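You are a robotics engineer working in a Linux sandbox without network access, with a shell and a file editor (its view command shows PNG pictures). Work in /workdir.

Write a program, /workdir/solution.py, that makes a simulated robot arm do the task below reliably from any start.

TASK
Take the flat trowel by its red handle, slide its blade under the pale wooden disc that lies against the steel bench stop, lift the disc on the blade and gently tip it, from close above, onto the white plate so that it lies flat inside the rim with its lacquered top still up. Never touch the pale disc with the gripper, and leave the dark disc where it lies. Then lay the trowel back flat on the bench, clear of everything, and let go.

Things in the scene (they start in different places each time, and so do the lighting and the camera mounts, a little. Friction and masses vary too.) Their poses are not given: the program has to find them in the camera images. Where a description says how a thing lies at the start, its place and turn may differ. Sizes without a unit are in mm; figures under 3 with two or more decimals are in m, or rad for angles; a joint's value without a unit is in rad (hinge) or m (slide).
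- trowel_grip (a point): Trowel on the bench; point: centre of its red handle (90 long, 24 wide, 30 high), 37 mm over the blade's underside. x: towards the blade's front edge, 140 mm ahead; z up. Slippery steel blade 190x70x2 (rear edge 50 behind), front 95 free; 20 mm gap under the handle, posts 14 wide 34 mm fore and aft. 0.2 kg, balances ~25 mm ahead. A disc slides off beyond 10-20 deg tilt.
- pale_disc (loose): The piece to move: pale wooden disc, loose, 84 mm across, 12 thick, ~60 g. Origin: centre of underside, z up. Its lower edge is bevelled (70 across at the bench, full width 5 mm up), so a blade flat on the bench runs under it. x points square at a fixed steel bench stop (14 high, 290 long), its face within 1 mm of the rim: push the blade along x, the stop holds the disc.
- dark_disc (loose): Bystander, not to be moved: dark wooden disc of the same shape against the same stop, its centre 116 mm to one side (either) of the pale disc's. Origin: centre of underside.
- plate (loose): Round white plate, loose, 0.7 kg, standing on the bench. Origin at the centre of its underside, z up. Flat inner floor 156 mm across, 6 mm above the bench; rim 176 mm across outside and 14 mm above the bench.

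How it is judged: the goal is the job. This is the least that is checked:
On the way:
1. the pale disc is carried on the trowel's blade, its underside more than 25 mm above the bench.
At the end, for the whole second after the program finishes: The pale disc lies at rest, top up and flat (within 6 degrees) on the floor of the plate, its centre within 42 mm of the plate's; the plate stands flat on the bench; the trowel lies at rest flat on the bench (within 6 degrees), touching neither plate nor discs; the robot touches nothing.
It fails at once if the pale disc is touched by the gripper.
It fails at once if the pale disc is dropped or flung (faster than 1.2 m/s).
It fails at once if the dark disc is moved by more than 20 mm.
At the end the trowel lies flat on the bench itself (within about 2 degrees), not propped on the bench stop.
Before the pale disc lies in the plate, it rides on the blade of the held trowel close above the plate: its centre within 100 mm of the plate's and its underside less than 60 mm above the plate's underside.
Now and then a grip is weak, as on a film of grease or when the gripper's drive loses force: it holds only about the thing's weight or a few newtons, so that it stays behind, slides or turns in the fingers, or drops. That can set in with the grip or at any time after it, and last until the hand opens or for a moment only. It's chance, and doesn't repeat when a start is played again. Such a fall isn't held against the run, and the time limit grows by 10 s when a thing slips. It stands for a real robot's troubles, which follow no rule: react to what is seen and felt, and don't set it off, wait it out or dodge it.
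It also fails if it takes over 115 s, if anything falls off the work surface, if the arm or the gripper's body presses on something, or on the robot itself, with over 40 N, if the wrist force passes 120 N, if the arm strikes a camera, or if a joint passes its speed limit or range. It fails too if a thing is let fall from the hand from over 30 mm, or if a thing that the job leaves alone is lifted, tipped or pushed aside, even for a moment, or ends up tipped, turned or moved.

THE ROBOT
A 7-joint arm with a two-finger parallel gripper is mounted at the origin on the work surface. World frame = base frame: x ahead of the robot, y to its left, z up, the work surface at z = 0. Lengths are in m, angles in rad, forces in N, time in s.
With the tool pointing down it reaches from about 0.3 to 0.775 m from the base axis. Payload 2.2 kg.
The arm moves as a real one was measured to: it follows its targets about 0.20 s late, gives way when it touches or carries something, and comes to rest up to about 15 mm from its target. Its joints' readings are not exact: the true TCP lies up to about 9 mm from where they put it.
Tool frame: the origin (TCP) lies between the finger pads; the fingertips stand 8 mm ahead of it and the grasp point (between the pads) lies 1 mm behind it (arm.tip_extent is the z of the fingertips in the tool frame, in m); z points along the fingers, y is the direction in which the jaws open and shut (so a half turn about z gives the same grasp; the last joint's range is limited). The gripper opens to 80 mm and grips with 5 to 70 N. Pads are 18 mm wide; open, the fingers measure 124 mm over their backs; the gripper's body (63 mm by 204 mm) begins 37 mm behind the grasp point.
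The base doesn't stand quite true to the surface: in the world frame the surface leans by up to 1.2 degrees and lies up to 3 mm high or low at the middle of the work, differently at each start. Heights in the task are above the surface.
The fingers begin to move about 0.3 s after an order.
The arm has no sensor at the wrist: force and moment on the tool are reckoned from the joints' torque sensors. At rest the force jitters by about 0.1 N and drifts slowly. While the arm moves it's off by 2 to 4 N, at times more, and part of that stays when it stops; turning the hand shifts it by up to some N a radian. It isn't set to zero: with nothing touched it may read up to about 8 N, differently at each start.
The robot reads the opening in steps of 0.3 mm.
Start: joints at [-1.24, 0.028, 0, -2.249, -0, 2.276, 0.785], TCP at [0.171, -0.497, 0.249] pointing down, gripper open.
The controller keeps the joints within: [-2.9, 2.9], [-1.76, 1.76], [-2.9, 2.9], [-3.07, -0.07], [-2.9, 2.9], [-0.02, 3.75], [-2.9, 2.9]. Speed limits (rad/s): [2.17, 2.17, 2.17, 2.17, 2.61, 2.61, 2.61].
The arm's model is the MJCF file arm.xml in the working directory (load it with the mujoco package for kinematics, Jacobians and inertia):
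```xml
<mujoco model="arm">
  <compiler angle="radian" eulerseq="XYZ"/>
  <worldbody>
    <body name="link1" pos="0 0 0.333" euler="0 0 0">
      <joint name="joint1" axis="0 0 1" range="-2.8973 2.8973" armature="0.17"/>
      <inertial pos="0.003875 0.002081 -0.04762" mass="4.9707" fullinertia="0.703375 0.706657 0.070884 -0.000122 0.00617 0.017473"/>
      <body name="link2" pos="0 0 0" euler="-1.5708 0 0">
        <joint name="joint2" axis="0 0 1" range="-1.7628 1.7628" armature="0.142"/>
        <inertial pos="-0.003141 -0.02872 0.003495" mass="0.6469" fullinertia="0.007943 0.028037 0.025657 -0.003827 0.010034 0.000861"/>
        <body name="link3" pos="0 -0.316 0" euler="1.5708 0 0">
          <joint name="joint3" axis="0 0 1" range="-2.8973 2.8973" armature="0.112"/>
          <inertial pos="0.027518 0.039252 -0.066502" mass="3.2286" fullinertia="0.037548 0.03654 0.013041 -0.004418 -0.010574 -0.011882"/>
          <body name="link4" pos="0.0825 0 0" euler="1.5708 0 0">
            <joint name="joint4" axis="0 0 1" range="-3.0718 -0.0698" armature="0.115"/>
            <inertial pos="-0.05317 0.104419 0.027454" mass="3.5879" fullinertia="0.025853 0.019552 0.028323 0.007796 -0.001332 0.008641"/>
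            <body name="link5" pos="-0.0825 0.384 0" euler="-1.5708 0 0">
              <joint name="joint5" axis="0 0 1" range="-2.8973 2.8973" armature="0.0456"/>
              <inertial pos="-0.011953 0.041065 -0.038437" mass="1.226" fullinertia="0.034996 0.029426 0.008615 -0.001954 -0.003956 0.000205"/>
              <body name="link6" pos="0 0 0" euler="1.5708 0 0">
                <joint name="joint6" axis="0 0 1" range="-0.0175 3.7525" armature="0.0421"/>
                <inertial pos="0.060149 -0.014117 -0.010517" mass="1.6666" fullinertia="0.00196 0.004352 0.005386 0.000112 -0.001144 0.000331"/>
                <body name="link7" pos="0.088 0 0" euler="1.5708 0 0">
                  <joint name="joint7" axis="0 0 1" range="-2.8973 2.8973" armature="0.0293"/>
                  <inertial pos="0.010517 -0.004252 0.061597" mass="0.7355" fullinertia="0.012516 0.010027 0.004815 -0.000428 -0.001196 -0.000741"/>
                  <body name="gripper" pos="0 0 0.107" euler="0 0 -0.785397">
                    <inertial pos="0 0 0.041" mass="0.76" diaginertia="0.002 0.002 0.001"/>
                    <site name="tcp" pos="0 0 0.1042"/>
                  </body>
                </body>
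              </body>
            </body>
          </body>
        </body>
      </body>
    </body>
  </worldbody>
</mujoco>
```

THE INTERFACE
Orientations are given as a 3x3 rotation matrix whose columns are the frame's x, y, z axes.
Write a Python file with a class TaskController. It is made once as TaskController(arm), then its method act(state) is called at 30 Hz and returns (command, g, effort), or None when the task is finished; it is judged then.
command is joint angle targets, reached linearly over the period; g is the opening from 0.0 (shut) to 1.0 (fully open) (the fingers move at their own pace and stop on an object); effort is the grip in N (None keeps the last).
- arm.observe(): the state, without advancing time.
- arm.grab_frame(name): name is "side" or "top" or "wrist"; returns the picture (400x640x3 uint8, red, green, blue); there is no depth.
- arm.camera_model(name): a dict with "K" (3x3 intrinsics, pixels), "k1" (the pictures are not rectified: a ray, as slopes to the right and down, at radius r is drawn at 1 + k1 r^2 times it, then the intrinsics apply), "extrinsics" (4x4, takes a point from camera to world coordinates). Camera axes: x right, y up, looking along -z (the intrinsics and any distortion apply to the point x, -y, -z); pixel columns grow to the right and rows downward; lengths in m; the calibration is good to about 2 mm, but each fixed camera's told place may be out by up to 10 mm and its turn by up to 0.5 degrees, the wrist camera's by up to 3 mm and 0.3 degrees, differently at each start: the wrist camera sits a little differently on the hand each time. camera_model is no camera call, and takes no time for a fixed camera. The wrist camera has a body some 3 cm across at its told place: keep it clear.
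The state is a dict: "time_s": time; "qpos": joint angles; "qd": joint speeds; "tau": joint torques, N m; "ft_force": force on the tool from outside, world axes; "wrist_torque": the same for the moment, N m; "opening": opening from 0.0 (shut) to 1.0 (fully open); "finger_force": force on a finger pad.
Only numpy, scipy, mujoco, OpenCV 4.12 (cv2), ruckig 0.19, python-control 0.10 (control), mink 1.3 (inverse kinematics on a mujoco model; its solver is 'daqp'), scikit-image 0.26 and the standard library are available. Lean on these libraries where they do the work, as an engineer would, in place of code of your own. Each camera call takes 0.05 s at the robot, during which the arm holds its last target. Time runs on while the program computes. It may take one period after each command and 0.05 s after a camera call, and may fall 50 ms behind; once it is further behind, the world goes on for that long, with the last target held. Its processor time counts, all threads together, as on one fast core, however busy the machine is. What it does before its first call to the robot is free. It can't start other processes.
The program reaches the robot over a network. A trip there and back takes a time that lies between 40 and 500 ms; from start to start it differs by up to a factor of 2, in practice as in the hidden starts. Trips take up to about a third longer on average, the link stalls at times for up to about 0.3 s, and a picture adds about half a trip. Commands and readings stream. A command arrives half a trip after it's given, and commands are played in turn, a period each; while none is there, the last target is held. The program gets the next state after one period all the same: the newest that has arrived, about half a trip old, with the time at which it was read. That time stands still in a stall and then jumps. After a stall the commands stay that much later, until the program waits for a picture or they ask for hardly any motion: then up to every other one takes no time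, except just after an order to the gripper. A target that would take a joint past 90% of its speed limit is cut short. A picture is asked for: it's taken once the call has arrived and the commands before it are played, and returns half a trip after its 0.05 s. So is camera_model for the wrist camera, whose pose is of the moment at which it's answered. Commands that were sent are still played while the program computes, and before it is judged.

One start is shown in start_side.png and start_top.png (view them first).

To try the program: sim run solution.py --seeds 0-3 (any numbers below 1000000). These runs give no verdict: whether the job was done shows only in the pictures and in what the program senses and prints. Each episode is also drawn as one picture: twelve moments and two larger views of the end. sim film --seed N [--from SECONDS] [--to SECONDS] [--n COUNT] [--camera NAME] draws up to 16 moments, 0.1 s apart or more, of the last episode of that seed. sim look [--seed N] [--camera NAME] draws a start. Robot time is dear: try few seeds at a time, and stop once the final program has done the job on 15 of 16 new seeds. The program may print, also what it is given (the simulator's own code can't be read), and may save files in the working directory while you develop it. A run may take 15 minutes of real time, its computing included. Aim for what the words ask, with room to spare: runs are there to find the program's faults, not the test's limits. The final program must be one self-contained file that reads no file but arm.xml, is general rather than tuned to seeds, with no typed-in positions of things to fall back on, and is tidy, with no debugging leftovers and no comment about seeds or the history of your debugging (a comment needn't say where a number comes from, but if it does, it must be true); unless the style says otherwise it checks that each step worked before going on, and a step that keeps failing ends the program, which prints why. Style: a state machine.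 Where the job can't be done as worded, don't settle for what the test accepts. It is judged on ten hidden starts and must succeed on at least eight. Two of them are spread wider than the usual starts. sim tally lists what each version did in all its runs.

View /workdir/start_side.png

View /workdir/start_top.png

```bash
cd /workdir; ls -la; sim --help; sim run --help; sim look --help; sim film --help; nproc; python -V
```

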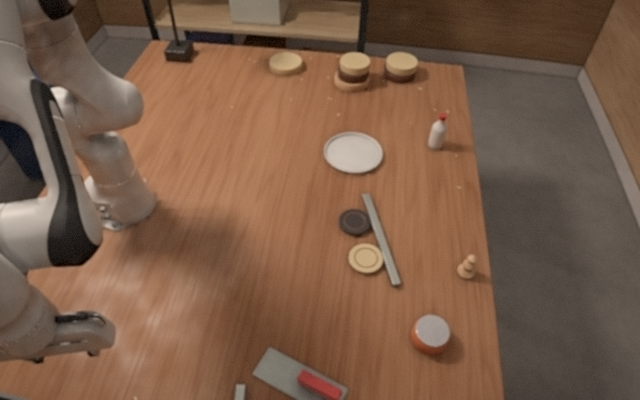

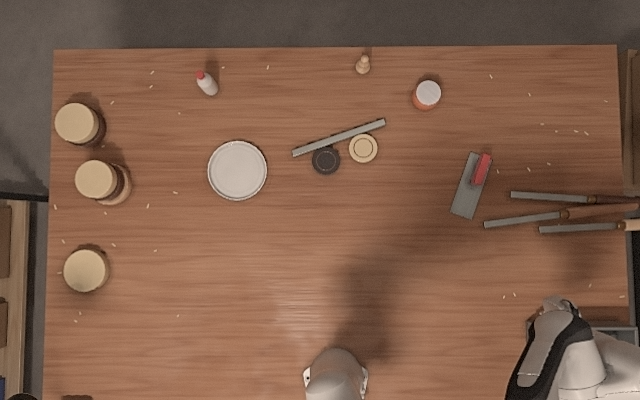

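```text
total 660
drwxr-xr-x  3 agent agent   4096 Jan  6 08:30 .
drwxr-xr-x 23 root  root    4096 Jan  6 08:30 ..
-rw-r--r--  1 agent agent   2540 Jan  1  1970 arm.xml
drwxr-xr-x  2 agent agent   4096 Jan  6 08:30 pics
-rw-r--r--  1 agent agent 316666 Jan  1  1970 start_side.png
-rw-r--r--  1 agent agent 336086 Jan  1  1970 start_top.png
usage: sim [-h] {run,look,film,tally} ...

positional arguments:
  {run,look,film,tally}

options:
  -h, --help            show this help message and exit
usage: sim run [-h] [--seeds SEEDS] [--film] program

positional arguments:
  program

options:
  -h, --help     show this help message and exit
  --seeds SEEDS
  --film
usage: sim look [-h] [--seed SEED] [--camera CAMERA]

options:
  -h, --help       show this help message and exit
  --seed SEED
  --camera CAMERA
usage: sim film [-h] [--seed SEED] [--from START] [--to STOP] [--n N]
                [--camera CAMERA]

options:
  -h, --help       show this help message and exit
  --seed SEED
  --from START
  --to STOP
  --n N
  --camera CAMERA
4
Python 3.13.15
```

```bash
cd /workdir; for s in 1 2 3 4 5 6; do sim look --seed $s --camera top; done; sim look --seed 1 --camera wrist; sim look --seed 1; ls -la pics; sim tally
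```

```text
picture: /workdir/pics/look_1.png
picture: /workdir/pics/look_2.png
picture: /workdir/pics/look_3.png
picture: /workdir/pics/look_4.png
picture: /workdir/pics/look_5.png
picture: /workdir/pics/look_6.png
picture: /workdir/pics/look_7.png
picture: /workdir/pics/look_8.png
total 2640
drwxr-xr-x 2 agent agent   4096 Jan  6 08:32 .
drwxr-xr-x 3 agent agent   4096 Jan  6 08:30 ..
-rw-r--r-- 1 agent agent 337272 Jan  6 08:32 look_1.png
-rw-r--r-- 1 agent agent 332430 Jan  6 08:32 look_2.png
-rw-r--r-- 1 agent agent 337729 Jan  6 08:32 look_3.png
-rw-r--r-- 1 agent agent 332528 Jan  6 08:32 look_4.png
-rw-r--r-- 1 agent agent 337832 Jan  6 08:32 look_5.png
-rw-r--r-- 1 agent agent 331417 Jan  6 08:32 look_6.png
-rw-r--r-- 1 agent agent 350216 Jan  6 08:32 look_7.png
-rw-r--r-- 1 agent agent 317417 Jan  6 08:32 look_8.png
no runs yet
```

```bash
cd /workdir; for s in 7 8 9 10 11 12; do sim look --seed $s --camera top; done; python -c "
import cv2,numpy as np
im=[cv2.imread(f'pics/look_{i}.png') for i in [1,2,3,4,5,6,9,10,11,12,13,14]]
print(im[0].shape)
cv2.imwrite('m.png',np.vstack([np.hstack(im[i:i+3]) for i in range(0,12,3)]))"
```

View /workdir/m.png

View /workdir/pics/look_7.png

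```text
picture: /workdir/pics/look_9.png
picture: /workdir/pics/look_10.png
picture: /workdir/pics/look_11.png
picture: /workdir/pics/look_12.png
picture: /workdir/pics/look_13.png
picture: /workdir/pics/look_14.png
(400, 640, 3)
```

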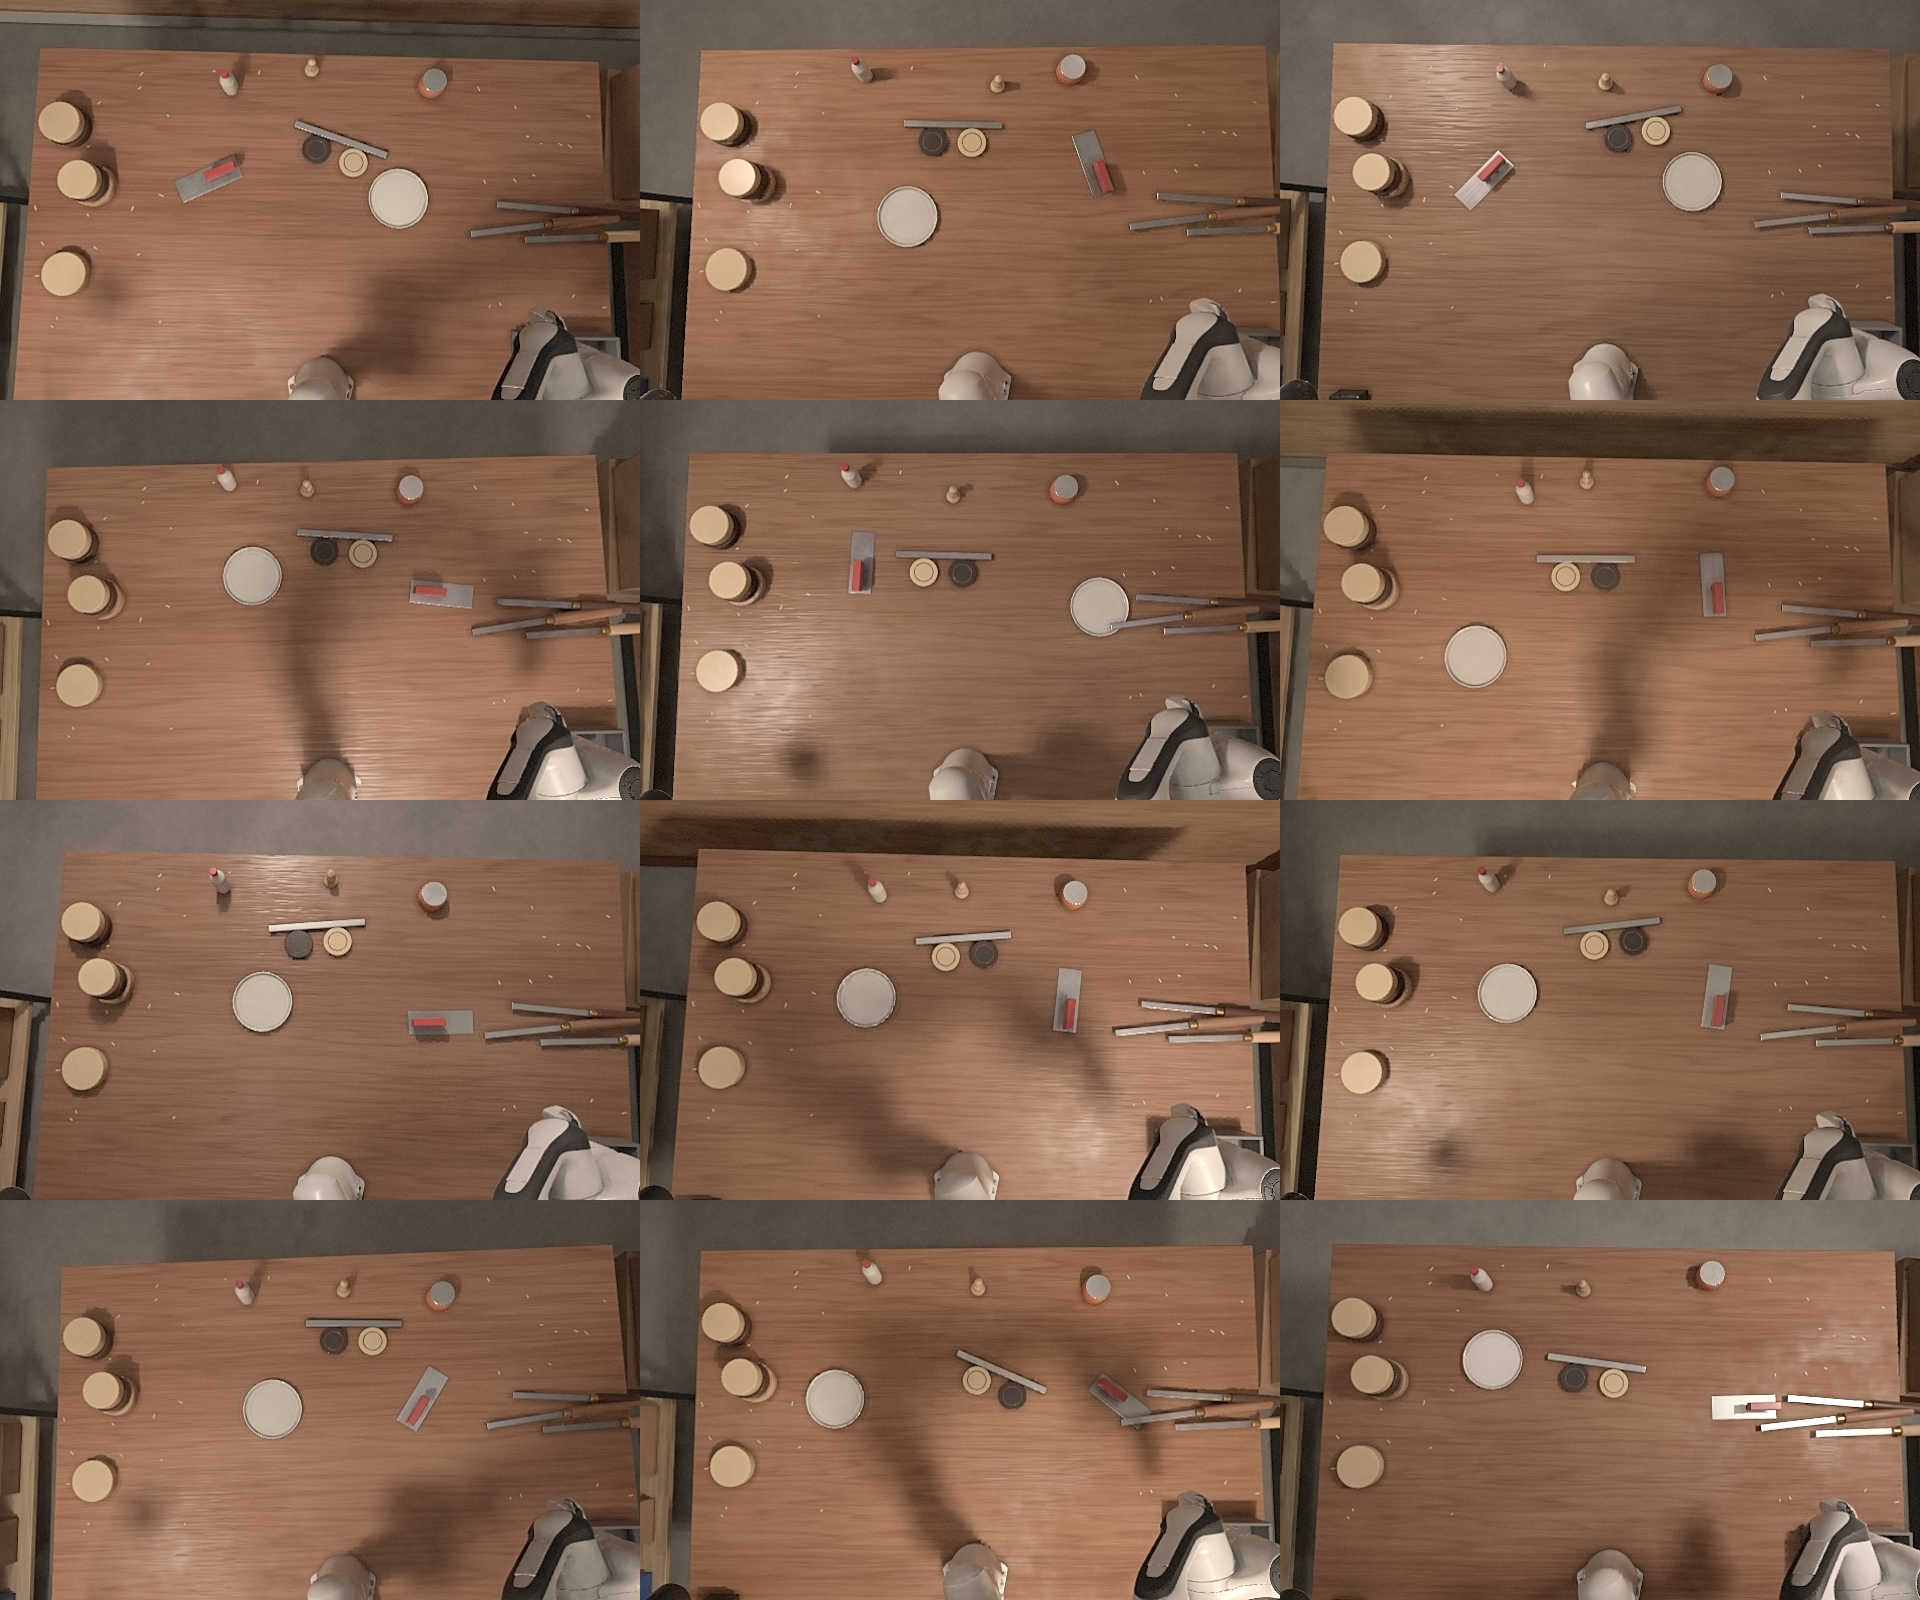

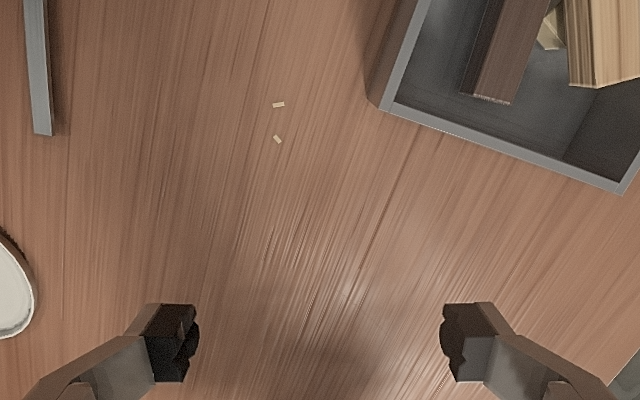

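```bash
cd /workdir; mkdir -p d; cat > probe.py <<'E'
import numpy as np, mujoco, pickle, time, os
from scipy.spatial.transform import Rotation as Ro
class TaskController:
    def __init__(s,arm):
        s.arm=arm; s.m=mujoco.MjModel.from_xml_path('arm.xml'); s.d=mujoco.MjData(s.m); s.g=None; s.log=[]; s.pics=[]
        print([a for a in dir(arm) if not a.startswith('_')])
    def fk(s,q):
        s.d.qpos[:]=q; mujoco.mj_kinematics(s.m,s.d); mujoco.mj_comPos(s.m,s.d)
        return s.d.site_xpos[0].copy(), s.d.site_xmat[0].reshape(3,3).copy()
    def ik(s,p,R,q):
        q=q.copy()
        for i in range(20):
            a,B=s.fk(q); e=np.r_[p-a,Ro.from_matrix(R@B.T).as_rotvec()]
            J=np.zeros((6,7)); mujoco.mj_jacSite(s.m,s.d,J[:3],J[3:],0)
            P=np.linalg.pinv(J); n=np.zeros(7); n[2]=-q[2]
            q+=P@e+0.3*(np.eye(7)-P@J)@n
        return q
    def pic(s,n):
        im=s.arm.grab_frame(n); c=s.arm.camera_model(n); st=s.arm.observe(); s.pics.append((n,im,c,st)); print(n,st['time_s'])
    def move(s,p,yaw,T,hold):
        R=Ro.from_euler('z',yaw).as_matrix()@np.diag([1,-1,-1.]); q0=s.q.copy(); q1=s.ik(np.array(p),R,q0)
        n=int(T*30)
        for i in range(1,n+1):
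            u=i/n; s.q=q0+(q1-q0)*(10*u**3-15*u**4+6*u**5); yield
        for i in range(int(hold*30)): yield
        a,B=s.fk(s.st['qpos']); print(p,'err mm',np.round((a-p)*1e3,1),np.round(np.degrees(Ro.from_matrix(B@R.T).as_rotvec()),2),np.round(s.st['qpos']-s.q,4),s.st['ft_force'].round(1))
    def run(s):
        s.q=s.st['qpos'].copy(); print(s.st, s.fk(s.q))
        for n in ['top','side','wrist']: s.pic(n); print(s.pics[-1][2])
        p,R=s.fk(s.st['qpos']); T=np.eye(4);T[:3,:3]=R;T[:3,3]=p; print(np.linalg.inv(T)@s.pics[-1][2]['extrinsics'])
        yield from s.move([.4,-.3,.25],-.6,1.5,1); s.pic('wrist')
        yield from s.move([.5,0,.22],0,1.5,1); s.pic('wrist')
        yield from s.move([.5,0,.12],0,1,1); s.pic('wrist')
        yield from s.move([.5,0,.10],0,2,.7)
        yield from s.move([.5,0,.12],0,2,.7)
        yield from s.move([.55,0,.12],0,2,.7)
        yield from s.move([.45,.3,.22],1.2,1.5,1); s.pic('wrist')
        pickle.dump((s.log,s.pics),open('d/probe.pkl','wb'))
    def act(s,st):
        s.st=st
        if s.g is None: s.g=s.run()
        try: next(s.g)
        except StopIteration: return None
        s.log.append((st,s.q.copy()))
        return s.q,1.,20.
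E
time sim run probe.py --seeds 1; ls d
```

```text
seed 1: ran (23.18 s)
  peaks (forces smoothed over 0.04 s; joint_speed as a share of its limit): {'wrist_N': 1.47, 'joint_speed': 0.37}
  printed:
    ['IKError', 'camera_model', 'grab_frame', 'observe', 'tip_extent']
    {'time_s': 0.0, 'qpos': array([-1.24009920e+00,  2.83038801e-02,  1.00770019e-04, -2.24810146e+00,
            1.23077953e-06,  2.27610374e+00,  7.85398089e-01]), 'qd': array([-7.27310977e-04, -7.82069821e-05,  1.18566258e-03,  8.14263726e-04,
            2.75982012e-04,  2.46656652e-04,  7.71406428e-04]), 'tau': array([ 1.18189978e+00, -2.95434276e+01,  1.30612842e+00,  2.03977900e+01,
            5.47368848e-01,  2.02901065e+00,  1.99058609e-02]), 'ft_force': array([-0.36228662, -3.15263169, -0.72222959]), 'wrist_torque': array([-0.02474082,  0.00599353, -0.03419847]), 'finger_force': 0.0, 'opening': 0.9999503105590062} (array([ 0.17057241, -0.49668115,  0.24908947]), array([[ 3.24795739e-01, -9.45784183e-01, -8.74276973e-05],
           [-9.45784139e-01, -3.24795750e-01,  2.88857116e-04],
           [-3.01592636e-04, -1.11318310e-05, -9.99999954e-01]]))
    top 0.3
    {'K': array([[405.81268049,   0.        , 319.39170256],
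           [  0.        , 405.81268049, 198.89525389],
           [  0.        ,   0.        ,   1.        ]]), 'k1': 0.0039061886623279075, 'extrinsics': array([[ 0.01485308,  0.99745476, -0.06973798,  0.43194827],
           [-0.99961323,  0.0164528 ,  0.02242085,  0.04753042],
           [ 0.02351117,  0.06937799,  0.99731335,  1.1869183 ],
           [ 0.        ,  0.        ,  0.        ,  1.        ]])}
    side 0.6583
    {'K': array([[443.87358919,   0.        , 321.10061401],
           [  0.        , 443.87358919, 202.63186227],
           [  0.        ,   0.        ,   1.        ]]), 'k1': -0.09757745809827684, 'extrinsics': array([[ 0.98591854, -0.11074167,  0.12530332,  0.6427041 ],
           [ 0.16550016,  0.75354507, -0.63622286, -0.70590967],
           [-0.02396531,  0.64800163,  0.76126182,  0.93964856],
           [ 0.        ,  0.        ,  0.        ,  1.        ]])}
    wrist 1.4583
    {'K': array([[345.83279461,   0.        , 319.45673865],
           [  0.        , 345.83279461, 198.06735908],
           [  0.        ,   0.        ,   1.        ]]), 'k1': -0.05361003503742451, 'extrinsics': array([[-9.45730043e-01,  3.04677494e-01,  1.12988098e-01,
             1.96068009e-01],
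           [-3.24952931e-01, -8.87283105e-01, -3.27313740e-01,
            -5.68075686e-01],
           [ 5.27300249e-04, -3.46266251e-01,  9.38136134e-01,
             3.35174316e-01],
           [ 0.00000000e+00,  0.00000000e+00,  0.00000000e+00,
             1.00000000e+00]])}
    [[ 1.66081645e-04  9.38240670e-01  3.45983261e-01  7.57787213e-02]
     [ 9.99999841e-01  3.04812965e-05 -5.62687368e-04 -9.25647307e-04]
     [-5.38482191e-04  3.45983300e-01 -9.38240516e-01 -8.61076930e-02]
     [ 0.00000000e+00  0.00000000e+00  0.00000000e+00  1.00000000e+00]]
    [0.4, -0.3, 0.25] err mm [ 6.8 -1.  -4.4] [ 0.54  0.76 -0.76] [-0.0007  0.031   0.0073  0.0291 -0.0008 -0.0143  0.0205] [ 1.7  1.5 -1. ]
    wrist 4.6
    [0.5, 0, 0.22] err mm [0.5 0.7 1.3] [0.02 0.98 0.32] [-0.0058  0.0062  0.0071  0.0161  0.0002 -0.0269 -0.0044] [ 3.1  4.  -0.8]
    wrist 7.775
    [0.5, 0, 0.12] err mm [-0.9 -0.6 -2.1] [0.2  1.01 0.09] [-0.0166  0.0076  0.0143  0.0098  0.0005 -0.0198 -0.0046] [2.7 3.2 0.4]
    wrist 10.5083
    [0.5, 0, 0.1] err mm [-1.  -0.6  1.2] [0.22 0.9  0.08] [-0.0166 -0.0014  0.0142  0.0078  0.0001 -0.025  -0.0043] [1.3 3.8 1.8]
    [0.5, 0, 0.12] err mm [ 3.7 -0.6 -7.8] [ 0.2  -0.26  0.09] [-0.0165  0.026   0.0143  0.0098  0.      0.0207 -0.0043] [ 1.3  3.3 -1.3]
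    [0.55, 0, 0.12] err mm [-3.2 -0.4 -0.6] [ 0.26 -0.55  0.09] [-0.0161 -0.0083  0.0143 -0.0189  0.      0.0201 -0.0043] [1.2 3.3 0.3]
    [0.45, 0.3, 0.22] err mm [ 4.7  5.  -4.8] [ 0.33 -0.2  -0.91] [-0.0026  0.023   0.0048  0.0152  0.0025  0.0139  0.0163] [-1.7  5.   0.2]
    wrist 21.7667
seed 1 drawn, picture: /workdir/pics/film_1_1.png
1 run
probe.pkl

real	0m11.528s
user	0m0.026s
sys	0m0.009s
```

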